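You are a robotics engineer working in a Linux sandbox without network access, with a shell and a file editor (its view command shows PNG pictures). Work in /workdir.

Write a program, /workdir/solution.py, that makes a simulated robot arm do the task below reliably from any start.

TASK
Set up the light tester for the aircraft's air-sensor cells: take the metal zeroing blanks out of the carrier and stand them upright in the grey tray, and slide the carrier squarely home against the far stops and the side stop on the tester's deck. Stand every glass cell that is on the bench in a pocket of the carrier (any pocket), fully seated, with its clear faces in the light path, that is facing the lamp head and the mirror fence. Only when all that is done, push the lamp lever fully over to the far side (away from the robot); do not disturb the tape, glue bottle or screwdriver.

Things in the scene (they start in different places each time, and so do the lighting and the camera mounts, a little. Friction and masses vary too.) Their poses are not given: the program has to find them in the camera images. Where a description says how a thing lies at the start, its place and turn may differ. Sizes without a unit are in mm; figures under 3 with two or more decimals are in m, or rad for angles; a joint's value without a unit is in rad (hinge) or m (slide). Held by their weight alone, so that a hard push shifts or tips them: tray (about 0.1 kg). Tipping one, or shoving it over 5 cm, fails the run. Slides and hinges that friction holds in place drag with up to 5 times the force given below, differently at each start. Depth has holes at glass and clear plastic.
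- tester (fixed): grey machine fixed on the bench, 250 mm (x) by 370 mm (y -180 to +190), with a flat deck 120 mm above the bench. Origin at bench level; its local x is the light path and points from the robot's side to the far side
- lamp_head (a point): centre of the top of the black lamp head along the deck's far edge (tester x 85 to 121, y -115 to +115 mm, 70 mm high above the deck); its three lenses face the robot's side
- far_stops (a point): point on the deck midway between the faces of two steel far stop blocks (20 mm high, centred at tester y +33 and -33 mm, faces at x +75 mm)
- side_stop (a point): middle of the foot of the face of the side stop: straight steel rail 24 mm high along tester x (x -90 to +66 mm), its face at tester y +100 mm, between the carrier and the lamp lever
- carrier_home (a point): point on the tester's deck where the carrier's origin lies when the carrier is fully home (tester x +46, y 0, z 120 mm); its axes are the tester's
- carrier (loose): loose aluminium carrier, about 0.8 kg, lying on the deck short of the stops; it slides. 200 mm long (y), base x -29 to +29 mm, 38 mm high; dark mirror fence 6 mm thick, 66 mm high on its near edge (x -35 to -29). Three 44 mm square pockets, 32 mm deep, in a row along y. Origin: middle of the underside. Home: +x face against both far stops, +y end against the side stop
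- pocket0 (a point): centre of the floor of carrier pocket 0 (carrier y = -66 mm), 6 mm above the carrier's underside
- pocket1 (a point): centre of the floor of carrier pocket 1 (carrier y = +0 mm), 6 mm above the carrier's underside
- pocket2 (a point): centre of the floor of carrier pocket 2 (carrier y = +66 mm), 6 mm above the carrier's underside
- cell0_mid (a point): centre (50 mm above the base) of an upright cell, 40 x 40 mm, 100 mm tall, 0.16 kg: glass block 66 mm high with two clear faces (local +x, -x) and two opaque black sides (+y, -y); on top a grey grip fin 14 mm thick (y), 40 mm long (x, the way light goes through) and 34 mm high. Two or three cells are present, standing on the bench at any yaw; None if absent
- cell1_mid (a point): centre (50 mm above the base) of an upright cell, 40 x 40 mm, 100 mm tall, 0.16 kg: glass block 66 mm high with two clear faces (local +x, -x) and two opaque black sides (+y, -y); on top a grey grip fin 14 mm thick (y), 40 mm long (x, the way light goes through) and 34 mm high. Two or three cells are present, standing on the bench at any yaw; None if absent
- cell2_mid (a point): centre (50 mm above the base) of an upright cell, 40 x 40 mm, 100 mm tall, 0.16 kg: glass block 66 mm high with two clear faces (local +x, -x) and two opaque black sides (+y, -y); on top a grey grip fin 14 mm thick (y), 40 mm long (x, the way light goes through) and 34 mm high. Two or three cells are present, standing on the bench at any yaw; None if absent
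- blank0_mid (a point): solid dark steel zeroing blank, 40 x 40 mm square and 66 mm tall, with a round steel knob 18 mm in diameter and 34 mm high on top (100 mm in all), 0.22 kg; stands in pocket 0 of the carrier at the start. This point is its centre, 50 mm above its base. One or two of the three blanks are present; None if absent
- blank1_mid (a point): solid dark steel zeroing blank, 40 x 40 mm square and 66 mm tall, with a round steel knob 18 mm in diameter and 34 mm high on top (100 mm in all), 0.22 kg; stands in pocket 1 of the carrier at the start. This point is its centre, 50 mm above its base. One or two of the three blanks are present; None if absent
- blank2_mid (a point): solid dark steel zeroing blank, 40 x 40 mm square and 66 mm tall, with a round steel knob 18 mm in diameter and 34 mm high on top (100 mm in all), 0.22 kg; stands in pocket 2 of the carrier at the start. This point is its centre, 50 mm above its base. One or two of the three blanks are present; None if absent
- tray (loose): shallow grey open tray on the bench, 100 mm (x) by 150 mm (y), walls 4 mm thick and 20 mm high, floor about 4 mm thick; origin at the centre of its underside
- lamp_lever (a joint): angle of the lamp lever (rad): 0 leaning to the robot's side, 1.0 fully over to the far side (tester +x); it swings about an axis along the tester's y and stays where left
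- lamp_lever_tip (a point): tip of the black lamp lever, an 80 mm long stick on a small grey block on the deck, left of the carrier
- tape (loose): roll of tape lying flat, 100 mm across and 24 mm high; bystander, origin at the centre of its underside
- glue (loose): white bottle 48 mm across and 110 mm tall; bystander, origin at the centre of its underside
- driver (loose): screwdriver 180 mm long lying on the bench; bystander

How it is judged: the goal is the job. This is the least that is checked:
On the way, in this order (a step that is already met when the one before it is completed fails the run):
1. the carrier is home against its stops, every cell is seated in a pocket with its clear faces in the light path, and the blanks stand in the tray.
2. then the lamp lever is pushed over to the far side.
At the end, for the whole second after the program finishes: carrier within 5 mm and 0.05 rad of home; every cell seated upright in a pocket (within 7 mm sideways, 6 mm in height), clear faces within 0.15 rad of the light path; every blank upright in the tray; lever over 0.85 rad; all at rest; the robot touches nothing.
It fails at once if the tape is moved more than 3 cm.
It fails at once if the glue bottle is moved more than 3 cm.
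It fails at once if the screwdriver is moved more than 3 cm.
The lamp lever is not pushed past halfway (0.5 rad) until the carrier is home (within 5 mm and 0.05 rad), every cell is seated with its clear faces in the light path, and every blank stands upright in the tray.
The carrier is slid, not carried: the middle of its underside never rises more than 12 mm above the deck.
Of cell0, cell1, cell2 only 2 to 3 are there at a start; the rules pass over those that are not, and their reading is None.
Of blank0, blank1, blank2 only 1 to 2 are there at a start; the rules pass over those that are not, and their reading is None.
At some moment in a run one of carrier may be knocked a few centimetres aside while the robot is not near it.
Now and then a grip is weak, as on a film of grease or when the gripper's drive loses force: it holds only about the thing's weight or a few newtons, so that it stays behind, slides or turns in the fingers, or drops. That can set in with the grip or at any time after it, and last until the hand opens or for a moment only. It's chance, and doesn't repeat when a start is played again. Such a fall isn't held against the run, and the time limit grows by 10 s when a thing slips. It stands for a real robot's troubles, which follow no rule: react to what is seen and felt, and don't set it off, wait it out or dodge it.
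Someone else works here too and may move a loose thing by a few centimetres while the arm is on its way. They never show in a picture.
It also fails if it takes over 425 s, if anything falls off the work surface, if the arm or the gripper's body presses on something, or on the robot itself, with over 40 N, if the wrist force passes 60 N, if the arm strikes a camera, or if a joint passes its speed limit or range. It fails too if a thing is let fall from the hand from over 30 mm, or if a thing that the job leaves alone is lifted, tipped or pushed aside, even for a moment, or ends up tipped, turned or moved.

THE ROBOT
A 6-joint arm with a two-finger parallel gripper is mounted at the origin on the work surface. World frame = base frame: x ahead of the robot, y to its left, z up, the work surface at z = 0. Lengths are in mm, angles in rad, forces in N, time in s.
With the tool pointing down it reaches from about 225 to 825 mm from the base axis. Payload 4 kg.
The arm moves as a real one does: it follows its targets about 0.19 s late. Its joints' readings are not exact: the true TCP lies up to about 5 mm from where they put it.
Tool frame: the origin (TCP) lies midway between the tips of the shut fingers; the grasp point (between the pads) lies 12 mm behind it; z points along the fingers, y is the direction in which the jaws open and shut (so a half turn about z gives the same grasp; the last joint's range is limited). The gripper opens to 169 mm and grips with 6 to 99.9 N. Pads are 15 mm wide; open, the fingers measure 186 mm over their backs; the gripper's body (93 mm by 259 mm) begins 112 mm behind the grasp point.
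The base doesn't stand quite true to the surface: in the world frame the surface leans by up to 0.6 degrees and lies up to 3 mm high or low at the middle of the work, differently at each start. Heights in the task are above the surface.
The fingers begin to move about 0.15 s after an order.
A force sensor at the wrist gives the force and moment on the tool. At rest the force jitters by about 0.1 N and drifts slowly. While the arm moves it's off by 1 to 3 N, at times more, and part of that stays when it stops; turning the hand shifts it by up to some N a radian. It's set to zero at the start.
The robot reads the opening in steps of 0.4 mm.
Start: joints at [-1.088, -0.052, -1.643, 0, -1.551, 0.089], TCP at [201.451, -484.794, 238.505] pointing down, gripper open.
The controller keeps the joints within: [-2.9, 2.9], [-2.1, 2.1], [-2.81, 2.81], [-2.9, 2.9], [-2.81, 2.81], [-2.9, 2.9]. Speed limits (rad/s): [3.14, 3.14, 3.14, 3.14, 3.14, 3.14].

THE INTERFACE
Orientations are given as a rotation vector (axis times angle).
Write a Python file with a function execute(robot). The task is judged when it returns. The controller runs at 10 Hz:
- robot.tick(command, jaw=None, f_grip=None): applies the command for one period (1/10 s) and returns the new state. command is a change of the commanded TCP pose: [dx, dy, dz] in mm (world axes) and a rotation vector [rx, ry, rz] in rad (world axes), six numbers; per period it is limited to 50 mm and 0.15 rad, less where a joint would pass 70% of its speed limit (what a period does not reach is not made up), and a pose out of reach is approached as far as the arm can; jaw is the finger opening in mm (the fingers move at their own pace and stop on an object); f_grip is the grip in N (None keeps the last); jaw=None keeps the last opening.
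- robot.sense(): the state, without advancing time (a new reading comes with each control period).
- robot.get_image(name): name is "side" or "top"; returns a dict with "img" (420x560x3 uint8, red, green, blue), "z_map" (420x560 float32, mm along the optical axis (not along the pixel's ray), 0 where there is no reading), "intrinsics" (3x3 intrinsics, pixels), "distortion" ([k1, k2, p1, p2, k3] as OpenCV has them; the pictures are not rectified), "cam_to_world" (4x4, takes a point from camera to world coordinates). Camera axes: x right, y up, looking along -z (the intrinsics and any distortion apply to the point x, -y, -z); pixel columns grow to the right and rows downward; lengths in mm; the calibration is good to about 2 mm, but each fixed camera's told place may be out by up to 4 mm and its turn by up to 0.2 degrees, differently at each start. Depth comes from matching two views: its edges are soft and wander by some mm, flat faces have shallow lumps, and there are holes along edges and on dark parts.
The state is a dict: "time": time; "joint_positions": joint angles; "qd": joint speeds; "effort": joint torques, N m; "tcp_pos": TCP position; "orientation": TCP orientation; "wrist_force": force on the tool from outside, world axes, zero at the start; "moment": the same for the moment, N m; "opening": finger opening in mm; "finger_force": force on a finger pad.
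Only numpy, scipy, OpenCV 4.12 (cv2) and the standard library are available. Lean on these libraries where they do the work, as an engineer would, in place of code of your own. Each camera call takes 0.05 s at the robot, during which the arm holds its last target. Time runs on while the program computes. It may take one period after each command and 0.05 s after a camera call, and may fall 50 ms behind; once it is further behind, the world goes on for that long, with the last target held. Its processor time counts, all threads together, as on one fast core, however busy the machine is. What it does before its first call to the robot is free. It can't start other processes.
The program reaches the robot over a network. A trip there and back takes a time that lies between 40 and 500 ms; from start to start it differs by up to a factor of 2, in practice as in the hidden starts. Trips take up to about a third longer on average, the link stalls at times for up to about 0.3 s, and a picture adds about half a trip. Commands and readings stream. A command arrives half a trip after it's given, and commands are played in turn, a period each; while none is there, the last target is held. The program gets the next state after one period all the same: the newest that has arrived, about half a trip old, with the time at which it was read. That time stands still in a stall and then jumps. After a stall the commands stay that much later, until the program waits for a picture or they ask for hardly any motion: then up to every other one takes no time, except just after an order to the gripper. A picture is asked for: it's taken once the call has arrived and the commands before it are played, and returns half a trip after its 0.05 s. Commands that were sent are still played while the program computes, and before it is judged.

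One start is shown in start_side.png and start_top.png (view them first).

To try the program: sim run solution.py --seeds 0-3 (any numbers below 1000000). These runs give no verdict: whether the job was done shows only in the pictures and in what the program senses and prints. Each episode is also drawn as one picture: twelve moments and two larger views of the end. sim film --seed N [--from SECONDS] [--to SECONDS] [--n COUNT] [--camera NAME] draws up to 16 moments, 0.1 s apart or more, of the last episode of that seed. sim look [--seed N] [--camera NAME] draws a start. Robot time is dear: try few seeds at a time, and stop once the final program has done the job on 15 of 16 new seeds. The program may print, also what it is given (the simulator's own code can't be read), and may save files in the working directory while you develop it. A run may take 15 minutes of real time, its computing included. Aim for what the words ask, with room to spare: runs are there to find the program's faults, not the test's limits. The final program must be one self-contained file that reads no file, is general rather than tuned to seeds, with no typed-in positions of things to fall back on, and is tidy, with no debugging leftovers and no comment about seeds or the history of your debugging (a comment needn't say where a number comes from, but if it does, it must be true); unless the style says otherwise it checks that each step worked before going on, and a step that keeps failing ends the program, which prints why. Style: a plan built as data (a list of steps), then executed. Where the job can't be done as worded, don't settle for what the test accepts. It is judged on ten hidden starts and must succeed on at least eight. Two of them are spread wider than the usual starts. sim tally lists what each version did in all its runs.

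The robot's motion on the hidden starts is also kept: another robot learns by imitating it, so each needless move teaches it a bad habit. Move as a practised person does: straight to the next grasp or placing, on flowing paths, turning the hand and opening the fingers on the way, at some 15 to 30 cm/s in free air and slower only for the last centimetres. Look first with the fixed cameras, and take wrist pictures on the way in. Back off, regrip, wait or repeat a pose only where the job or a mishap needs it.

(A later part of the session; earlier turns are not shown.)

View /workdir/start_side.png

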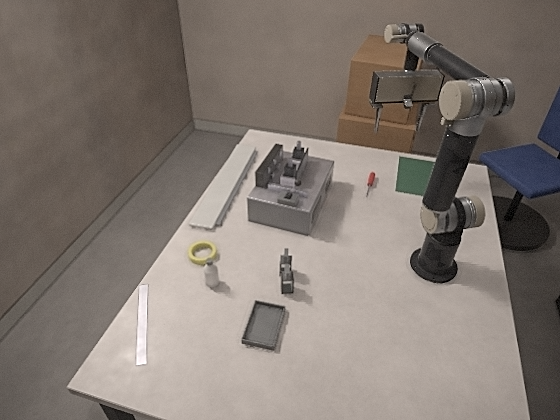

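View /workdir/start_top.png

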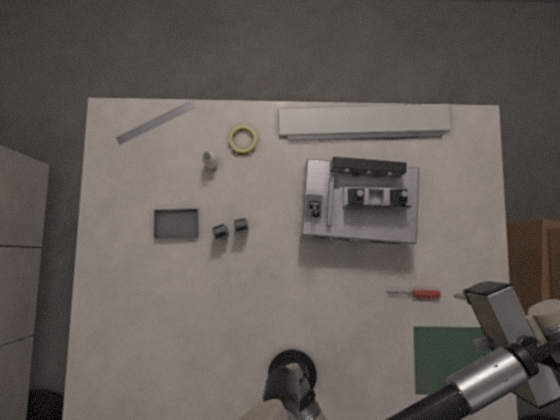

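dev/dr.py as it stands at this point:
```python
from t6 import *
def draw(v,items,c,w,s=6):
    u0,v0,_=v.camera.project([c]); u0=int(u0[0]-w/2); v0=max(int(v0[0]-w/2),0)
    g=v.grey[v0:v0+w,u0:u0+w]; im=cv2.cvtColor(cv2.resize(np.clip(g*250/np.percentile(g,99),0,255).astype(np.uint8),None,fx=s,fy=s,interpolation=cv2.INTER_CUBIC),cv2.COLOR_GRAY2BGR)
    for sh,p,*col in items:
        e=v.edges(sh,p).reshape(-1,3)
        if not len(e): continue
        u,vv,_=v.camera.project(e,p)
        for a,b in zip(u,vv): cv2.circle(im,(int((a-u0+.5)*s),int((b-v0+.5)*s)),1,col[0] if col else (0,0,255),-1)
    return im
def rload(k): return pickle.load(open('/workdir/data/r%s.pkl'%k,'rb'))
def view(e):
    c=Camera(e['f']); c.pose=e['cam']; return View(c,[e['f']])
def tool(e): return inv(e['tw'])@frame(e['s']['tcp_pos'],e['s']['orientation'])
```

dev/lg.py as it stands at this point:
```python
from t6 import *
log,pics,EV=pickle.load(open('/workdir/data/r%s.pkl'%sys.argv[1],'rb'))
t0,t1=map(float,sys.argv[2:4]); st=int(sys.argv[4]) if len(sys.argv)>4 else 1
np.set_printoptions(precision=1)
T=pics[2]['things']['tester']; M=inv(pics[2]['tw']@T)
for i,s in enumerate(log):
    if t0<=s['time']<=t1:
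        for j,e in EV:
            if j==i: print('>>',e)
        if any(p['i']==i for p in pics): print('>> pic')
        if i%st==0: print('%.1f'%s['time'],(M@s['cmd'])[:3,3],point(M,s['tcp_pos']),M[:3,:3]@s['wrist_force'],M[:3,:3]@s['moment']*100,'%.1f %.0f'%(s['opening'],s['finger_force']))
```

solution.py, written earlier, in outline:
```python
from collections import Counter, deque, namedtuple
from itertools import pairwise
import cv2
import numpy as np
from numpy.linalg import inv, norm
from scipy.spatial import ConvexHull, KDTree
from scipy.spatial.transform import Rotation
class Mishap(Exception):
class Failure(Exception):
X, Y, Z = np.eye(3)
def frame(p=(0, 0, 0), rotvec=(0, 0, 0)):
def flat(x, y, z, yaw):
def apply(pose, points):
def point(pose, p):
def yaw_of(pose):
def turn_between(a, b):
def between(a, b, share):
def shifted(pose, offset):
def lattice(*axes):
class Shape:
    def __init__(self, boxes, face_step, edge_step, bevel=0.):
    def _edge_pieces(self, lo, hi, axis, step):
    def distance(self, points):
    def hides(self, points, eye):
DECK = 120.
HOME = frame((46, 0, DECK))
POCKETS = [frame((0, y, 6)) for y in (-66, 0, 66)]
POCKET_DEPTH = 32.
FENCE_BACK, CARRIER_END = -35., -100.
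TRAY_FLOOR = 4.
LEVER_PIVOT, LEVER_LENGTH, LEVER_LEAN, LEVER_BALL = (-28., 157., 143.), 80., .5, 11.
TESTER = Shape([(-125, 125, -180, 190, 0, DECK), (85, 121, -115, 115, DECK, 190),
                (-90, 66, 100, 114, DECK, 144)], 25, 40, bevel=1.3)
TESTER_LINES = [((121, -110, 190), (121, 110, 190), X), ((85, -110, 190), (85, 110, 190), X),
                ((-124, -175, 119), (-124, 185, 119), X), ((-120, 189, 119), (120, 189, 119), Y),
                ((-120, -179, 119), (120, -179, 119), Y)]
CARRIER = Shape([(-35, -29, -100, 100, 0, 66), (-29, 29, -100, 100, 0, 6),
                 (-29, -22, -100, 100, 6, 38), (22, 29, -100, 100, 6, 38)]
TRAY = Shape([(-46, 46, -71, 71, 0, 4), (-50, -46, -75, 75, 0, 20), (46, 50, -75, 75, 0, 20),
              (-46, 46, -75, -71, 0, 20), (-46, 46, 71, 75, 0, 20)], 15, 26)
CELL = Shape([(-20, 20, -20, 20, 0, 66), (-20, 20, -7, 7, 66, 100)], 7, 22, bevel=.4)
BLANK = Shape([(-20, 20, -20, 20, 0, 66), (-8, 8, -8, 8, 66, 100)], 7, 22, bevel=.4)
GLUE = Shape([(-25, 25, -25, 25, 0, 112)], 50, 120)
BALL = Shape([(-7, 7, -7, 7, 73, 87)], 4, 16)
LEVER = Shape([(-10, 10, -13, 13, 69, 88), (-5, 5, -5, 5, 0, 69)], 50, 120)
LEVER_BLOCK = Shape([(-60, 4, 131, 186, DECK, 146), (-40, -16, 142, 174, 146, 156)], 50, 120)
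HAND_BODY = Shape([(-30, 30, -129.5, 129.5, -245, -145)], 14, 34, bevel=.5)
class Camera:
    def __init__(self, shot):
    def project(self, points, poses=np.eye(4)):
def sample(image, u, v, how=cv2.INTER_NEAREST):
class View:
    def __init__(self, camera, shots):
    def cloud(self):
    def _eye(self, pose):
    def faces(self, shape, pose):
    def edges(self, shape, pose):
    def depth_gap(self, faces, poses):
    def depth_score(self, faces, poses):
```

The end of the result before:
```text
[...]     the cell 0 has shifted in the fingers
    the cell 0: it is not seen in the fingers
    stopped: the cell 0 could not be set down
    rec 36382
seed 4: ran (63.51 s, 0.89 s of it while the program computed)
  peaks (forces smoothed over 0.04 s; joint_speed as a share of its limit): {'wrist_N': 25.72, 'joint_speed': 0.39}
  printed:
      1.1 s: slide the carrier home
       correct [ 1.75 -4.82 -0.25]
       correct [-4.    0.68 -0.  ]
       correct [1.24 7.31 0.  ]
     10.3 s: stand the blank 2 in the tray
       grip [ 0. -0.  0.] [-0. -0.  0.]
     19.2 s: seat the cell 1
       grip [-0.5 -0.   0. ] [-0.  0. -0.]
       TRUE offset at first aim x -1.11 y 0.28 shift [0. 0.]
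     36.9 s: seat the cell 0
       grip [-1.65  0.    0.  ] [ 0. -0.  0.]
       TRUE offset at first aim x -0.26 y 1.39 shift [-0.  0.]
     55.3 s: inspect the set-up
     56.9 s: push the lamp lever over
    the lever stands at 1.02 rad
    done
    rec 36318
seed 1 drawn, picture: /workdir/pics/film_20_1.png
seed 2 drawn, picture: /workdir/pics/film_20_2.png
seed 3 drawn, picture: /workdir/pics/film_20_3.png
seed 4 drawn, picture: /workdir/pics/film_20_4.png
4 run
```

```bash
cd /workdir/dev; cat > ff.py <<'E'
from dr import *
for k in sys.argv[1:]:
    log,pics,EV=rload(k); print(k); last=None
    for i,s in enumerate(log):
        if s['jaw']==0 and s['opening']<42:
            c=(round(s['opening']),round(s['finger_force']/3))
            if c!=last: print('  %.1f o%.1f f%.0f z%.0f'%(s['time'],s['opening'],s['finger_force'],s['tcp_pos'][2]),end=';')
            last=c
        elif last: print(); last=None
E
python3 ff.py 36579 36173 36382; python3 lg.py 36173 18 26 2;  python3 lg.py 36382 77 86 2
cat > hv.py <<'E'
from dr import *
ims=[]
for a in sys.argv[1:]:
    k,t=a.split(':'); log,pics,EV=rload(k); e=min((p for p in pics[2:] if p['name']=='side'),key=lambda p:abs(p['s']['time']-float(t))); v=view(e); H=tool(e)
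    SH={'c':CELL,'b':BLANK}
    it=[(CARRIER,e['things']['carrier'],(0,255,0)),(TRAY,e['things']['tray'],(0,255,0))]
    if e['held']:
        it.append((SH[e['held'][0]],H@inv(e['grip'])))
    ims.append(draw(v,it,H[:3,3]-[0,0,60],85,7))
while len(ims)%3: ims.append(ims[0]*0)
cv2.imwrite('../pics/a.png',np.vstack([np.hstack(ims[i:i+3]) for i in range(0,len(ims),3)]))
E
python3 hv.py 36579:41 36579:102 36579:125 36173:21 36173:24 36382:81 36382:84 36382:86 36318:27
```

View /workdir/pics/a.png

```text
36579
  14.6 o26.4 f0 z204;  14.7 o16.1 f29 z204;
  36.8 o24.6 f0 z79;  36.9 o13.9 f30 z79;
  79.1 o22.8 f0 z78;  79.2 o13.9 f30 z78;
  97.3 o22.8 f0 z79;  97.4 o13.9 f30 z79;36173
  12.5 o26.4 f0 z203;  12.6 o17.2 f30 z203;  12.8 o17.6 f10 z203;  13.4 o12.1 f0 z221;  13.5 o1.5 f0 z237;  13.6 o0.4 f0 z254;
  17.4 o26.4 f0 z203;  17.4 o17.2 f30 z203;36382
  13.8 o22.8 f1 z201;  13.9 o15.0 f28 z201;
  32.3 o40.0 f0 z75;  32.4 o18.7 f0 z74;  32.5 o13.9 f29 z74;
  50.8 o40.0 f0 z75;  50.9 o18.7 f0 z75;  51.0 o13.9 f30 z75;
  77.6 o40.0 f0 z73;  77.7 o18.7 f0 z73;  77.8 o13.9 f30 z73;18.1 [ 38.3 -74.5 264.6] [ 38.  -74.5 215.6] [ 0.5  0.8 -4.1] [-1.2 -8.7  0.8] 17.2 30
18.4 [ 30.8 -61.4 294.2] [ 38.6 -74.5 244.6] [ 0.7  0.4 -2.2] [-3.3 -0.1 -0.2] 17.2 30
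18.6 [  5.7 -17.9 307.7] [ 35.1 -72.7 276.4] [-0.2 -2.9 -2.8] [-56.4   0.1  -0.5] 17.2 30
18.8 [-21.6  29.6 319.1] [ 20.3 -42.6 301.3] [ 0.8  0.6 -1.5] [-9.8 -4.  -0. ] 17.2 30
18.9 [-49.   77.1 330.5] [ -4.9   3.1 315.2] [ 0.2  1.2 -2.5] [-4.   0.1 -0.9] 17.2 30
19.1 [-76.5 125.  338.4] [-32.8  52.6 327. ] [ 0.5  1.9 -1.9] [18.7 -1.1  0.5] 17.2 30
19.4 [-103.4  171.6  330.9] [-60.5 100.3 337.1] [-0.6  0.3 -1.8] [-1.8 -0.1  0.6] 17.2 30
19.6 [-128.3  215.   306.6] [-88.4 147.8 338.2] [ 0.4  1.1 -1.6] [ 0.7 -0.3 -0.1] 17.2 30
19.8 [-153.1  258.   280.6] [-114.9  192.7  322.3] [-0.9  0.9 -1.4] [-1.  -0.2  0.2] 17.2 30
19.9 [-177.8  301.   254.7] [-140.   236.   297.8] [ 0.3  1.  -3. ] [-2.9  0.1 -0.1] 17.2 30
20.1 [-202.6  344.   228.7] [-164.8  278.8  272. ] [ 0.4  0.7 -2.6] [-3.5 -0.6 -0.7] 17.2 30
20.4 [-227.3  387.   202.8] [-189.5  321.7  246. ] [ 0.3 -0.1 -2.2] [-1.9 -1.6 -0.3] 17.2 30
20.6 [-252.1  430.   176.8] [-214.2  364.5  220.6] [-0.5  0.7 -2.2] [-4.1  1.1  0.3] 17.2 30
20.8 [-276.8  473.   150.9] [-238.8  407.5  195.4] [ 0.   1.8 -1.6] [-3.  -1.5  0.4] 17.2 30
20.9 [-301.1  515.2  125.4] [-263.5  450.5  169.6] [ 0.3  0.1 -1.9] [-2.  -1.7 -0.1] 17.2 30
21.1 [-313.4  536.6  112.5] [-288.1  493.2  143.8] [-1.2  0.6 -1.9] [ 2.2  0.7 -0.1] 17.2 30
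21.4 [-313.8  537.3  112.1] [-308.4  525.1  121.2] [-1.6  2.2 -3. ] [11.9 13.4  0.6] 17.2 30
>> the blank 0 has shifted in the fingers
>>    grip [ 4.49 -0.   10.34] [-0.     0.039 -0.   ]
>> pic
22.0 [-313.8  537.3  112.1] [-313.7  537.1  112.4] [-0.2  0.4 -1.9] [-1.2 -0.5 -0.4] 17.2 30
22.2 [-312.   537.6  107.8] [-313.8  537.1  112.3] [ 0.   0.6 -2. ] [-1.3 -1.1  0.5] 17.2 30
22.4 [-309.4  538.1  101.8] [-312.3  538.2  111.6] [-0.2  0.5 -1.4] [-0.2 -0.8 -0.4] 17.2 30
22.6 [-309.4  538.1  101.2] [-310.4  537.2  104.7] [-1.2 -1.4 -1.2] [-28.5  17.5  -1.6] 17.2 30
22.8 [-309.4  538.1   89.2] [-310.1  538.1  102.1] [-0.1  0.8 -1.8] [-3.7  6.9 -0.3] 17.2 30
23.0 [-309.4  538.1   81.3] [-309.3  538.6   97.4] [-0.5  0.6 -0.9] [-2.8  6.5 -0.8] 17.2 30
23.2 [-309.4  538.1   80. ] [-306.1  538.9   90. ] [-0.9 -2.  23.9] [-49.5  88.1  -2.1] 17.2 30
>> the blank 0: it stopped 12 mm too high
23.4 [-309.4  538.1   79.5] [-305.8  539.5   89.9] [-4.9 -5.  33.9] [-148.7  116.9   -6. ] 17.2 30
23.6 [-307.2  538.9   86.5] [-305.3  539.7   89.9] [-7.  -6.1 39.6] [-179.6  148.9   -8.1] 17.2 30
>> the blank 0: the hand ran into something
23.8 [-306.   539.3   90.6] [-305.5  539.8   89.9] [-3.9 -4.8 26.7] [-142.7   82.6   -5.9] 17.2 30
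24.0 [-308.2  538.5   99.1] [-305.5  539.6   90.1] [-1.1  0.5  9.5] [-13.3  21.8  -1. ] 17.2 30
24.2 [-308.   538.7   97.7] [-307.3  536.7   91.9] [-0.2  0.2 -2.3] [-10.3  14.2  -1.3] 17.2 30
77.1 [-114.5  252.4   74.9] [-114.3  252.4  102. ] [0.3 0.4 0.3] [ 0.5 -0.6 -1.2] 44.0 0
77.3 [-114.5  252.4   73.8] [-114.8  252.1   81.7] [ 0.5 -0.3 -0.8] [ 0.3 -0.6  0.7] 44.0 0
77.5 [-114.5  252.4   73.8] [-114.3  251.6   74.6] [ 0.1 -0.1  0. ] [ 1.2  0.8 -0. ] 44.0 0
77.7 [-114.5  252.4   73.8] [-114.3  252.1   73.8] [-0.  -0.3  0.1] [0.4 0.2 0. ] 18.7 0
77.9 [-114.5  252.4   73.8] [-114.3  252.4   73.7] [ 0.2 -0.2  0.2] [-8.  -4.9  0.4] 13.9 30
78.1 [-114.5  252.4   74.4] [-114.3  252.5   73.7] [ 0.3 -0.4  0.9] [-10.3  -7.1   0.1] 13.9 30
78.3 [-114.5  252.4   92.6] [-114.3  252.5   73.7] [ 0.4 -0.4  0.9] [-11.4  -6.    1. ] 13.9 30
78.5 [-113.4  251.1  130. ] [-117.5  250.5   80.2] [-2.3 -0.4 -4.3] [-11.6  15.1   0.7] 13.9 30
78.7 [-104.9  241.   179. ] [-114.4  252.1  111.6] [-0.3 -0.5 -1.7] [ 1.8 -0.6 -1. ] 13.9 30
78.9 [-93.5 227.5 232.2] [-109.3  247.8  154.8] [ 0.5 -0.6 -1.9] [ 2.9  1.7 -0.6] 13.9 30
79.1 [-82.2 214.  285.3] [-99.3 235.9 206.2] [ 0.  -0.4 -2.2] [-0.5 -0.7 -0.3] 13.9 30
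79.3 [-65.3 194.  322.5] [-88.1 222.4 260.3] [ 0.3 -0.  -1.6] [1.1 2.1 0.3] 13.9 30
79.5 [-36.9 160.2 326.2] [-73.9 205.7 305.9] [-1.1  0.2 -0.1] [ 8.4  8.3 -0.1] 13.9 30
79.7 [ -7.2 124.9 319. ] [-50.6 178.  323.8] [-1.6  1.1 -1.2] [2.9 2.6 0.2] 13.9 30
79.9 [ 22.5  89.6 299.6] [-22.8 143.7 322.9] [ 0.2  0.  -0.3] [-1.4  3.6 -0.3] 13.9 30
80.1 [ 43.2  65.  285.2] [  6.9 108.9 308.9] [-0.  -0.3 -1.3] [-1.1 -1.   0.9] 13.9 30
80.3 [ 45.4  62.4 283.7] [ 33.3  77.3 291.9] [ 0.1 -0.6 -2.3] [-13.9  -9.9   0.8] 13.9 30
80.5 [ 45.4  62.4 283.7] [ 42.9  65.  285. ] [-0.6 -0.  -1.9] [-5.4 -2.3  1.1] 13.9 30
>> the cell 0 has shifted in the fingers
>>    grip [-9.54  0.    7.39] [ 0.    -0.427 -0.   ]
>> pic
81.1 [ 45.3  62.4 283.7] [ 45.3  62.5 283.5] [-0.9  0.5 -1.7] [-0.   1.4 -0. ] 13.9 30
81.3 [ 42.8  62.4 282.5] [ 45.1  62.4 283.6] [-1.   0.1 -1.8] [-1.9 -0.6  0.1] 13.9 30
81.5 [ 38.2  62.4 279.6] [ 43.7  64.3 283.6] [-2.   0.7 -1.4] [ 0.7 -2.6  0.7] 13.9 30
81.7 [ 35.9  62.4 276.6] [ 41.7  64.2 280.7] [-0.4  0.3 -1.4] [  0.6 -48.8  -0. ] 13.9 30
81.9 [ 35.9  62.4 275.9] [ 38.9  62.9 275.8] [-0.   0.7 -3. ] [  1.8 -84.6  -0.7] 13.9 30
82.1 [ 35.9  62.4 262.4] [ 37.   62.4 275.2] [-0.6  0.2 -1.2] [ -0.5 -87.4  -0.3] 13.9 30
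82.3 [ 35.9  62.4 243.5] [ 36.5  62.5 270.9] [-0.9  0.2 -0.1] [  0.  -83.8  -1.4] 13.9 30
82.5 [ 35.9  62.4 230.8] [ 35.8  62.4 255.6] [ 8.9  1.2 30.7] [26.8 60.7 -6.9] 13.9 30
82.7 [ 35.8  62.4 237.1] [ 36.5  64.4 239.5] [-1.2 -1.   0.4] [ -5.5 -65.    1.9] 13.9 30
>> the cell 0: the hand ran into something
82.9 [ 35.8  62.4 255.6] [ 36.2  62.5 232.6] [ 0.5 -0.6 -0.5] [  -1.7 -115.5   -0.5] 13.9 30
83.1 [ 35.8  62.4 261.1] [ 35.8  62.4 245.1] [2.2 0.4 2.9] [  -7.1 -114.     4.3] 13.9 30
83.3 [ 35.8  62.4 275.3] [ 35.3  62.4 255. ] [-0.5  0.4 -2.5] [  1.2 -92.3  -1.1] 13.9 30
83.5 [ 35.9  62.4 276.4] [ 35.6  62.3 268.4] [-0.2 -0.1 -1.5] [ -0.4 -86.5  -0.6] 13.9 30
83.7 [ 35.9  62.4 276.4] [ 35.8  62.2 275.1] [-0.8 -0.  -1.6] [  0.3 -87.8  -0.8] 13.9 30
>> the cell 0 has shifted in the fingers
>> the cell 0: it is not seen in the fingers
>> pic
84.4 [ 35.9  62.4 276.4] [ 35.8  62.4 276.2] [-0.6  0.3 -1.8] [ -0.  -88.7  -1. ] 13.9 30
84.6 [ 35.9  62.4 276.4] [ 35.8  62.4 276.2] [-0.7  0.1 -1.7] [  0.3 -88.6   0.2] 13.9 30
84.8 [ 35.9  62.4 276.4] [ 35.8  62.4 276.2] [-0.7  0.1 -1.7] [ -0.4 -88.9  -0.2] 13.9 30
85.0 [ 35.9  62.4 276.4] [ 35.8  62.4 276.2] [-0.7  0.3 -1.6] [  0.4 -88.5  -0.1] 13.9 30
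```

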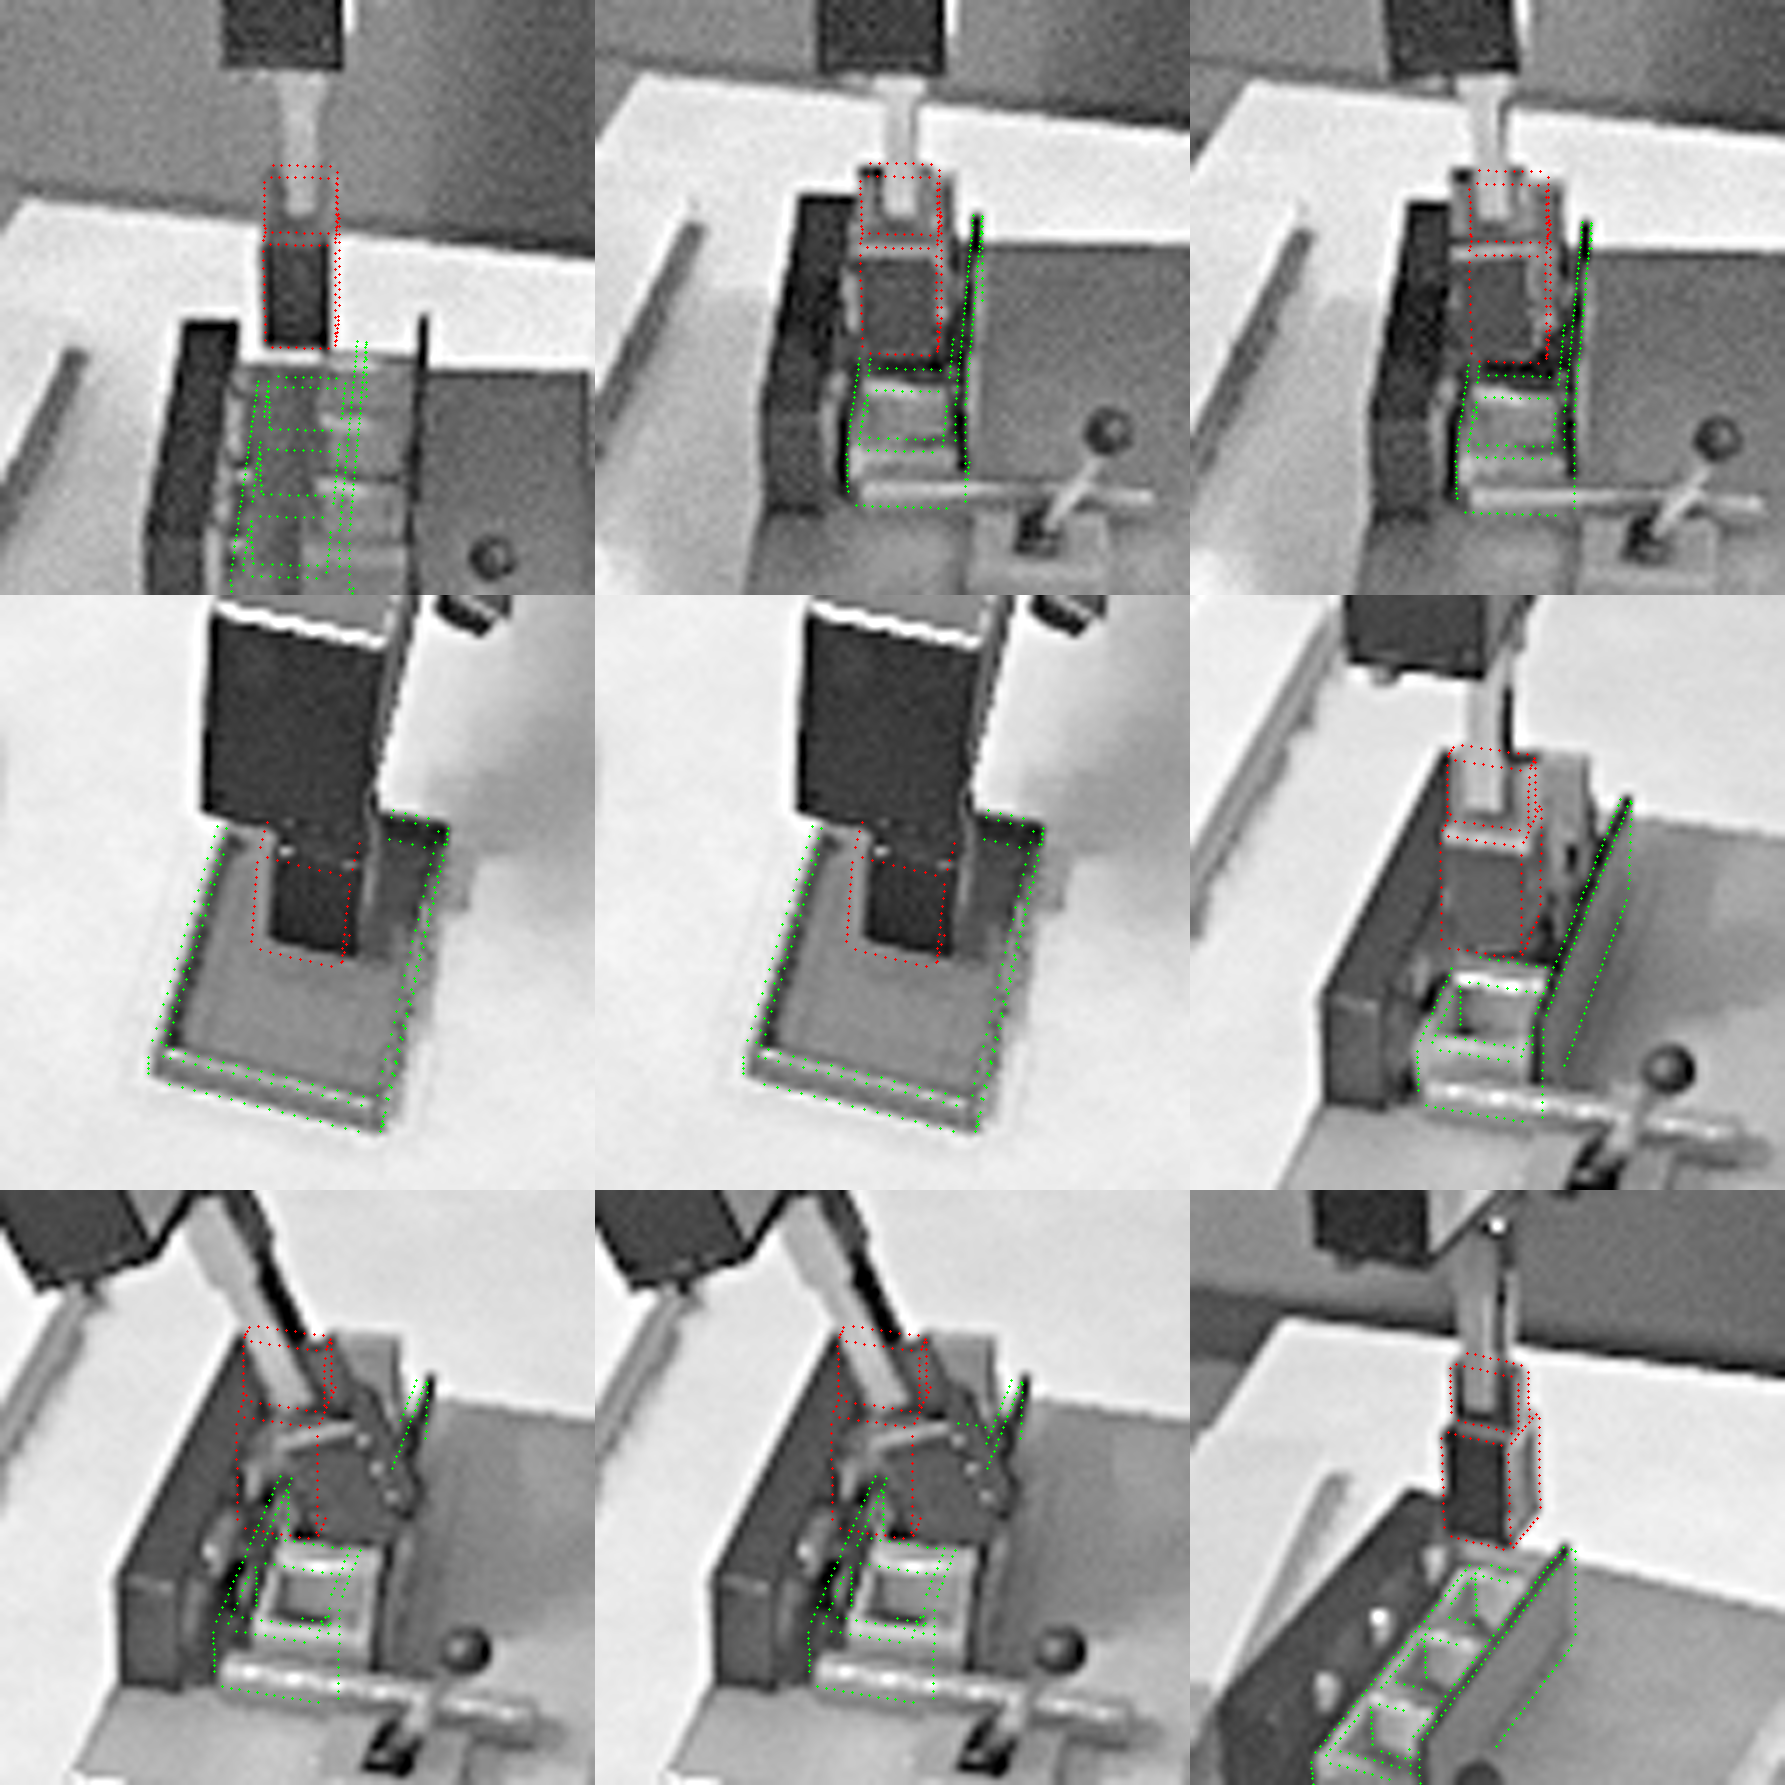

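```bash
cd /workdir/dev; cat > cal.py <<'E'
from dr import *
import solution
np.set_printoptions(precision=1)
def split(v,S,P,c):
    eye=v.camera.pose[:3,3]; r=point(P,c)-eye; d=norm(r); r/=d; a=np.cross(r,Z); a/=norm(a); b=np.cross(a,r); A=np.eye(4); A[:3]=np.c_[a,b,r,point(P,c)]
    p=P
    for it in range(2):
        p,_=refine(S,[v],p,(2,2,0,0,0,0),5,A)
        f=v.faces(S,p); g=v.depth_gap(f,p)[0]; g=np.median(g[abs(g)<20]); p=shifted(p,g*r/(r@v.camera.pose[:3,2]))
    return p,(p-P)[:3,3]@A[:3,:3],d
if __name__=='__main__':
  for k in sys.argv[1:]:
    log,pics,EV=rload(k); print(k); tw=pics[-1]['tw']
    v=view(pics[2]); T=pics[2]['things']['tester']; print(' tester',split(v,TESTER,T,[0,0,100])[1])
    for e in pics[2:]:
        if e['name']!='side' or abs(e['s']['qd']).max()>.02: continue
        v=view(e); H=inv(tw)@frame(e['s']['tcp_pos'],e['s']['orientation']); p,r,d=split(v,HAND_BODY,H,[0,0,-195])
        print('  ',H[:3,3].round(),'yaw %.1f'%yaw_of(H),'d %.0f'%d,'right,up,far',r,'W',(p-H)[:3,3])
E
python3 cal.py 36973 36579 36173 36382 36318
```

```text
36973
 tester [-0.2  0.3  3.5]
   [ 449. -111.  210.] yaw -0.1 d 1383 right,up,far [-2.   3.3  4.9] W [ 2.9 -5.5  0.6]
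   [325. 361. 106.] yaw -0.0 d 1053 right,up,far [ 0.7  7.5 -1.3] W [-0.4 -4.5  6.2]
   [ 532. -162.  288.] yaw -0.2 d 1408 right,up,far [-0.3  5.3  4.7] W [ 1.7 -6.2  3. ]
   [325. 432. 107.] yaw -0.0 d 1005 right,up,far [ 0.4  8.3 -0.7] W [ 0.1 -5.7  6. ]
   [609. 121. 214.] yaw 0.8 d 1219 right,up,far [0.4 5.  1.7] W [ 1.  -3.9  3.4]
   [545. -99. 288.] yaw -0.2 d 1355 right,up,far [-1.7  4.2  4.3] W [ 2.9 -5.1  2. ]
   [ 488. -115.  210.] yaw -0.2 d 1393 right,up,far [-1.7  3.6  5.1] W [ 2.8 -5.8  0.8]
   [557. -32. 288.] yaw -0.2 d 1299 right,up,far [-0.7  4.   2.3] W [ 1.7 -3.5  2.6]
   [557. -33. 215.] yaw -0.2 d 1333 right,up,far [-1.2  1.9  2.9] W [ 2.1 -3.1  0.3]
   [508.  69. 292.] yaw -0.2 d 1199 right,up,far [0.4 2.6 4.6] W [ 0.9 -5.2  0.1]
36579
 tester [-0.  -0.5  2.9]
   [ 490. -249.  207.] yaw 0.2 d 1531 right,up,far [3.6 1.5 3.2] W [-2.9 -4.1  0. ]
   [ 603. -260.  218.] yaw 0.2 d 1557 right,up,far [1.1 7.3 5.7] W [ 0.9 -8.3  4.2]
   [ 610. -262.  217.] yaw 0.3 d 1562 right,up,far [2.8 6.3 2.8] W [-1.4 -5.7  4.5]
   [317. 395. 106.] yaw -0.1 d 1048 right,up,far [ 2.2 10.7  0.8] W [-1.5 -8.5  6.8]
   [ 538. -212.  210.] yaw 0.3 d 1506 right,up,far [3.  2.6 3.5] W [-2.  -4.8  0.8]
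   [516. 405. 124.] yaw 1.3 d 1059 right,up,far [5.2 8.  5.9] W [ -1.5 -11.    1.5]
   [ 603. -259.  288.] yaw 0.2 d 1529 right,up,far [1.3 0.6 1.5] W [-0.8 -1.9 -0. ]
   [ 506. -242.  210.] yaw 0.2 d 1527 right,up,far [3.4 1.7 4.3] W [-2.5 -5.1 -0.3]
   [646. 275.  91.] yaw 0.6 d 1207 right,up,far [4.1 5.1 0.2] W [-2.3 -4.8  3.8]
   [ 591. -194.  288.] yaw 0.2 d 1468 right,up,far [-0.   1.3  5.7] W [ 1.4 -5.6 -1. ]
   [534. 126. 125.] yaw 1.1 d 1266 right,up,far [1.8 6.6 3.8] W [ 0.2 -7.2  3.1]
   [ 579. -129.  288.] yaw 0.2 d 1408 right,up,far [1.2 1.9 7. ] W [ 0.6 -7.2 -1.2]
   [ 587. -128.  291.] yaw 0.2 d 1409 right,up,far [1.  2.3 6.3] W [ 0.8 -6.7 -0.4]
36173
 tester [-0.1  0.   4. ]
   [ 541. -233.  204.] yaw -0.3 d 1530 right,up,far [3.6 4.2 5.8] W [-2.  -7.7  1.1]
   [ 598. -236.  303.] yaw -0.1 d 1504 right,up,far [4.6 4.6 6.7] W [-2.5 -8.8  1.6]
   [368. 369. 107.] yaw 0.0 d 1082 right,up,far [ 5.9 10.3  3.2] W [ -4.4 -10.4   4.7]
36382
 tester [-0.2 -0.5  1.2]
   [451. -75. 214.] yaw -0.1 d 1359 right,up,far [0.6 0.4 4.3] W [ 0.1 -4.1 -1.7]
   [449. 455. 106.] yaw 0.1 d 1012 right,up,far [2.1 0.4 1.4] W [-1.7 -1.8 -0.7]
   [509. -42. 210.] yaw 0.1 d 1343 right,up,far [0.7 0.8 2.9] W [-0.1 -3.  -0.7]
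   [ 564. -105.  288.] yaw 0.0 d 1375 right,up,far [-0.2  1.7  1.8] W [ 0.8 -2.2  0.8]
   [562. -39. 287.] yaw 0.0 d 1317 right,up,far [-0.   1.3  3.4] W [ 1.  -3.5 -0.3]
   [468. -48. 209.] yaw 0.1 d 1341 right,up,far [0.6 0.6 2.7] W [-0.1 -2.7 -0.8]
   [560.  28. 288.] yaw 0.0 d 1259 right,up,far [ 1.9 -0.5  2.9] W [-1.1 -2.8 -1.7]
   [550.  27. 280.] yaw 0.0 d 1288 right,up,far [-1.7  2.3  2.5] W [ 2.7 -2.5  0.9]
   [550.  27. 280.] yaw 0.0 d 1288 right,up,far [-1.5  3.1  3.1] W [ 2.9 -3.4  1.3]
36318
 tester [-0.7 -0.3  3.2]
   [ 542. -160.  210.] yaw -0.3 d 1435 right,up,far [-0.9  4.1  5.4] W [ 2.3 -6.4  1.1]
   [502. 238. 106.] yaw 0.0 d 1167 right,up,far [2.5 7.4 0.8] W [-1. -6.  5.]
   [689. 195.  92.] yaw 0.7 d 1258 right,up,far [ 1.8  5.9 -1.3] W [-0.5 -3.2  5.4]
   [ 632. -204.  288.] yaw -0.2 d 1459 right,up,far [-0.4  3.1  4.2] W [ 1.8 -4.8  1.2]
   [ 643. -139.  288.] yaw -0.2 d 1405 right,up,far [0.2 3.  4.7] W [ 1.4 -5.3  0.7]
   [ 642. -139.  249.] yaw -0.2 d 1422 right,up,far [-0.7 -0.5  4.2] W [ 1.7 -3.2 -2.3]
   [602.  27. 292.] yaw -0.2 d 1251 right,up,far [0.8 1.5 4.5] W [ 0.7 -4.7 -0.8]
```

```bash
cd /workdir/dev; python3 lg.py 36579 43.8 56 2; python3 lg.py 36973 58.5 63 2
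```

```text
44.0 [   8.5 -106.1  237.8] [   8.3 -106.6  240.4] [ 1.3  2.7 -1.3] [ 1.1 -2.7  5. ] 13.9 30
44.2 [   8.5 -106.1  237.4] [   8.3 -106.6  239.3] [0.6 3.2 3. ] [17.1 10.6  5.1] 13.9 30
44.4 [   8.5 -106.1  236.5] [   8.5 -106.2  238. ] [ 1.   3.  -1.3] [ 2.8 -1.9  4.5] 13.9 30
44.6 [   8.5 -106.1  236.5] [   8.4 -106.3  237.3] [ 1.3  2.5 -1.2] [ 2.8 -3.3  4.8] 13.9 30
44.8 [   8.5 -106.1  237.8] [   8.5 -106.2  236.8] [ 1.2  2.4 -1.5] [ 2. -2.  5.] 13.9 30
45.0 [   8.5 -106.1  241.8] [   8.5 -106.2  236.8] [ 1.   2.5 -1.4] [ 0.9 -2.2  3.9] 13.9 30
45.2 [   8.5 -106.1  242.3] [   8.4 -106.1  236.5] [ 1.2  2.6 -1.8] [ 0.3 -4.4  4.2] 13.9 30
45.4 [   8.5 -106.1  242.3] [   8.1 -105.9  239.8] [ 1.4  2.6 -1.2] [ 0.1 -3.1  4.9] 13.9 30
>> the cell 1 touched the pocket's rim
45.6 [   8.5 -106.1  242.3] [   8.4 -106.1  241.5] [ 1.4  2.6 -1.5] [ 0.4 -2.5  5.3] 13.9 30
45.8 [   9.2 -106.8  242.3] [   8.5 -106.2  241.7] [ 1.4  2.5 -1.7] [-0.2 -1.9  4.9] 13.9 30
46.0 [  10.5 -108.2  242.3] [   8.5 -106.2  241.8] [ 1.2  2.5 -1.5] [ 1.2 -0.9  4.2] 13.9 30
46.2 [  10.6 -108.3  241.4] [   9.5 -106.9  241.9] [ 1.   2.5 -1.7] [ 0.7 -1.8  5.1] 13.9 30
46.4 [  10.6 -108.3  239.6] [  10.6 -107.8  241.9] [ 1.   2.8 -1.4] [-0.5 -3.9  4.5] 13.9 30
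46.6 [  10.6 -108.3  237.8] [  10.7 -107.9  241.5] [ 1.1  2.6 -1.5] [ 0.3 -2.5  4.5] 13.9 30
46.8 [  10.6 -108.3  237.8] [  11.4 -108.7  241.1] [ 1.4  2.4 -1.3] [-0.2 -3.3  4.5] 13.9 30
47.0 [  10.6 -108.3  237.8] [  11.1 -108.8  239.6] [0.6 3.5 7.2] [28.3 13.8  4.1] 13.9 30
47.2 [  10.6 -108.3  236.9] [  11.1 -108.8  239.6] [0.1 3.8 8.9] [34.5 22.6  4.1] 13.9 30
47.4 [  10.6 -108.3  236.9] [  11.2 -108.8  239.5] [-0.3  4.1 11.4] [45.7 32.2  3.9] 13.9 30
47.6 [  10.6 -108.3  238.1] [  11.2 -108.8  239.5] [-0.7  4.2 13.2] [50.5 44.4  5.4] 13.9 30
47.8 [  10.6 -108.3  241.9] [  11.2 -108.8  239.5] [-0.7  4.5 13.2] [50.9 44.9  5.7] 13.9 30
48.0 [  10.6 -108.3  242.3] [  11.2 -108.7  239.5] [-0.4  4.1 13. ] [47.4 41.8  4.6] 13.9 30
48.2 [  10.6 -108.3  242.3] [  11.  -108.7  239.7] [ 1.6  2.8 -0.4] [  7.2 -11.5   4.7] 13.9 30
>> the cell 1 touched the pocket's rim
48.4 [  10.6 -108.3  242.3] [  10.  -108.9  240.6] [ 1.3  2.9 -1.5] [ 1.9 -2.4  4.4] 13.9 30
48.6 [  10.  -108.3  242.3] [   9.9 -109.1  241.5] [ 1.4  2.5 -1.1] [ 0.9 -2.5  5.4] 13.9 30
48.8 [   9.2 -108.3  242.3] [  10.1 -109.   241.7] [ 1.3  2.5 -1.3] [ 0.3 -2.   4.8] 13.9 30
49.0 [   9.2 -108.3  241.4] [  10.1 -109.   241.7] [ 1.3  2.7 -1.4] [ 0.9 -3.1  5.4] 13.9 30
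49.2 [   9.2 -108.3  239.6] [  10.1 -109.   241.8] [ 1.4  2.4 -1.5] [-0.6 -2.4  4.5] 13.9 30
49.4 [   9.2 -108.3  237.8] [   9.2 -108.3  241.1] [ 1.3  2.4 -1.4] [ 0.3 -2.1  4.5] 13.9 30
49.6 [   9.2 -108.3  237.8] [   8.8 -108.1  239.7] [0.7 2.8 0.5] [5.  4.1 3.9] 13.9 30
49.8 [   9.2 -108.3  236.7] [   9.3 -108.2  239.5] [0.3 3.3 6.1] [22.  25.6  3.4] 13.9 30
50.0 [   9.2 -108.3  236.7] [   9.3 -108.2  239.5] [0.  3.7 7.5] [30.5 33.1  2.5] 13.9 30
50.2 [   9.2 -108.3  236.8] [   9.4 -108.2  239.5] [-0.5  3.9  9.3] [33.4 42.3  2.5] 13.9 30
50.4 [   9.2 -108.3  240.2] [   9.4 -108.2  239.5] [-0.2  3.9  9.6] [35.7 44.3  3.1] 13.9 30
50.6 [   9.2 -108.3  242.2] [   9.4 -108.2  239.5] [-0.5  4.   9.3] [35.4 43.9  2.4] 13.9 30
50.8 [   9.2 -108.3  242.3] [   9.  -108.2  239.6] [1.1 2.4 0.9] [-8.6 -2.6  4.6] 13.9 30
51.0 [   9.2 -108.3  242.3] [   8.5 -107.9  241.2] [ 1.2  2.7 -1. ] [ 1.3 -2.3  4.5] 13.9 30
>> the cell 1 touched the pocket's rim
51.2 [   9.1 -108.2  242.3] [   9.  -108.3  241.7] [ 1.5  2.6 -1.3] [ 0.8 -3.   5. ] 13.9 30
51.4 [   8.1 -107.7  242.3] [   9.1 -108.5  241.8] [ 1.3  2.6 -1.3] [ 0.5 -2.3  4.7] 13.9 30
51.6 [   7.9 -107.6  242.3] [   9.1 -108.5  241.8] [ 1.2  2.6 -1.4] [ 1.  -2.4  4.3] 13.9 30
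51.8 [   7.9 -107.6  240.5] [   9.1 -108.6  241.8] [ 1.2  2.7 -1.5] [ 0.2 -2.2  5.8] 13.9 30
52.0 [   7.9 -107.6  238.7] [   8.2 -108.   241.6] [ 1.2  2.7 -1.2] [-0.2 -3.4  4. ] 13.9 30
52.2 [   7.9 -107.6  237.8] [   7.8 -107.7  240.1] [ 1.3  2.5 -1.1] [ 0.4 -2.2  4.9] 13.9 30
52.4 [   7.9 -107.6  237.1] [   7.9 -107.7  239.6] [0.7 3.4 4.1] [20.8 15.8  3.8] 13.9 30
52.6 [   7.9 -107.6  236.7] [   8.  -107.6  239.5] [-0.   3.6  6.7] [26.2 32.9  3.1] 13.9 30
52.8 [   7.9 -107.6  236.7] [   8.1 -107.6  239.4] [-0.4  4.   8.8] [33.6 43.5  2.4] 13.9 30
53.0 [   7.9 -107.6  237.9] [   8.1 -107.6  239.4] [-0.4  4.2  9.5] [37.3 46.9  3.4] 13.9 30
53.2 [   7.9 -107.6  241.8] [   8.1 -107.5  239.4] [-0.5  4.2  9.6] [37.6 48.4  1.9] 13.9 30
53.4 [   7.9 -107.6  242.3] [   8.1 -107.5  239.4] [-0.2  3.8  8.8] [29.  41.2  2.5] 13.9 30
53.6 [   7.9 -107.6  242.3] [   7.5 -107.6  240.2] [ 1.2  2.6 -1.5] [ 1.5 -2.9  5.9] 13.9 30
>> the cell 1 touched the pocket's rim
53.8 [   7.9 -107.6  242.3] [   7.4 -107.6  241.6] [ 1.   2.6 -1.4] [-0.2 -1.6  4.1] 13.9 30
54.0 [   7.9 -107.   242.3] [   7.7 -107.8  241.8] [ 1.2  2.7 -1.4] [ 0.8 -2.9  4.7] 13.9 30
54.2 [   7.9 -106.2  242.3] [   7.8 -107.8  241.8] [ 1.2  2.4 -1.4] [ 0.3 -2.3  4.4] 13.9 30
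54.4 [   7.9 -106.2  241.4] [   7.8 -107.8  241.8] [ 1.2  2.6 -1.3] [ 0.8 -2.4  5.1] 13.9 30
54.6 [   7.9 -106.2  239.6] [   8.  -107.5  241.8] [ 1.2  2.6 -1.4] [ 1.3 -3.   4.6] 13.9 30
54.8 [   7.9 -106.2  237.8] [   7.8 -106.8  241. ] [ 1.1  2.7 -1.4] [ 0.8 -1.7  4.1] 13.9 30
55.0 [   7.9 -106.2  237.8] [   7.8 -106.5  239.4] [ 0.8  2.7 -0.5] [1.  2.4 3.7] 13.9 30
55.2 [   7.9 -106.2  236.4] [   7.9 -106.4  237.7] [ 1.   2.8 -1.4] [ 4.7 -2.5  5.2] 13.9 30
55.4 [   7.9 -106.2  234.7] [   7.9 -106.4  237.3] [ 1.1  3.1 -1.1] [12.2 -2.2  5.8] 13.9 30
55.6 [   7.9 -106.2  234.3] [   8.  -106.3  236. ] [ 1.3  2.9 -1.1] [11.2 -2.9  6.2] 13.9 30
55.8 [   7.9 -106.2  233. ] [   8.  -106.3  234.7] [ 1.3  2.8 -1.3] [10.1 -2.3  5.6] 13.9 30
56.0 [   7.9 -106.2  228.1] [   8.  -106.3  234. ] [ 1.3  3.1 -1.1] [12.5 -2.5  5.7] 13.9 30
58.6 [ 50.  -32.1 240.3] [ 50.5 -32.7 244.2] [-3.1 -1.2 -1.5] [-5.3  8.4  2.6] 13.9 30
58.8 [ 50.  -32.1 238.5] [ 50.6 -33.  241.7] [-2.8 -1.2 -1.3] [-5.6  8.   2.8] 13.9 30
59.0 [ 50.  -32.1 236.7] [ 50.6 -33.2 240. ] [-2.9 -1.2 -1.3] [-5.8  9.1  2.7] 13.9 30
59.2 [ 50.  -32.1 236.7] [ 50.5 -33.2 238.1] [-2.8 -1.3 -1.4] [-4.8  8.9  2.4] 13.9 30
59.4 [ 50.  -32.1 235.1] [ 50.5 -33.2 237.4] [-2.9 -1.  -0.1] [-0.6  9.1  2.5] 13.9 30
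59.6 [ 50.  -32.1 234.4] [ 50.6 -33.2 237.3] [-3.9 -0.3  5.7] [20.6 40.3  1.7] 13.9 30
59.8 [ 50.  -32.1 234.4] [ 50.7 -33.2 237.2] [-4.7  0.   9.3] [24.  62.1  0.7] 13.9 30
60.0 [ 50.  -32.1 234.4] [ 50.7 -33.2 237.2] [-4.8  0.4 10. ] [26.3 67.2  1. ] 13.9 30
60.2 [ 50.  -32.1 235.7] [ 50.7 -33.2 237.2] [-4.8  0.2  9.9] [27.1 67.4  1.9] 13.9 30
60.4 [ 50.  -32.1 240.4] [ 50.7 -33.2 237.2] [-4.9  0.2  9.8] [25.4 67.3  0.6] 13.9 30
60.6 [ 50.  -32.1 241.2] [ 50.4 -33.2 237.4] [-2.7 -1.4 -0.6] [-10.    2.3   2.6] 13.9 30
60.8 [ 50.  -32.1 241.2] [ 49.8 -33.2 240.1] [-2.6 -1.2 -1.2] [-6.   8.3  1.4] 13.9 30
>> the cell 0 touched the pocket's rim
61.0 [ 50.  -32.1 241.2] [ 50.1 -33.2 241.1] [-2.5 -1.4 -1.4] [-6.1  7.3  2.4] 13.9 30
61.2 [ 49.3 -31.4 241.2] [ 50.4 -33.2 241.3] [-2.5 -1.5 -1.4] [-5.3  7.1  1.6] 13.9 30
61.4 [ 47.9 -30.  241.2] [ 50.4 -33.2 241.3] [-2.7 -1.4 -1.5] [-6.4  8.3  2.1] 13.9 30
61.6 [ 47.8 -30.  240.3] [ 50.4 -32.4 241.9] [-2.8 -1.5 -1.3] [-6.6  7.3  2.8] 13.9 30
61.8 [ 47.8 -30.  238.5] [ 49.  -31.4 241.5] [-2.8 -1.4 -1.6] [-5.7  8.   2.1] 13.9 30
62.0 [ 47.8 -30.  236.7] [ 47.8 -31.1 239.8] [-2.7 -1.3 -1.4] [-5.1  8.1  1.3] 13.9 30
62.2 [ 47.8 -30.  236.7] [ 48.1 -31.  238. ] [-2.7 -1.2 -1.3] [-5.6  8.1  2.3] 13.9 30
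62.4 [ 47.8 -30.  235. ] [ 48.3 -31.1 237.1] [-2.9 -1.4 -1.3] [-5.6  9.3  2.7] 13.9 30
62.6 [ 47.8 -30.  234.1] [ 48.3 -31.1 236.2] [-2.8 -1.2 -1.4] [-5.4  9.1  3. ] 13.9 30
62.8 [ 47.8 -30.  233.2] [ 48.3 -31.1 234.9] [-2.8 -1.2 -1.6] [-5.7  8.6  2.6] 13.9 30
```

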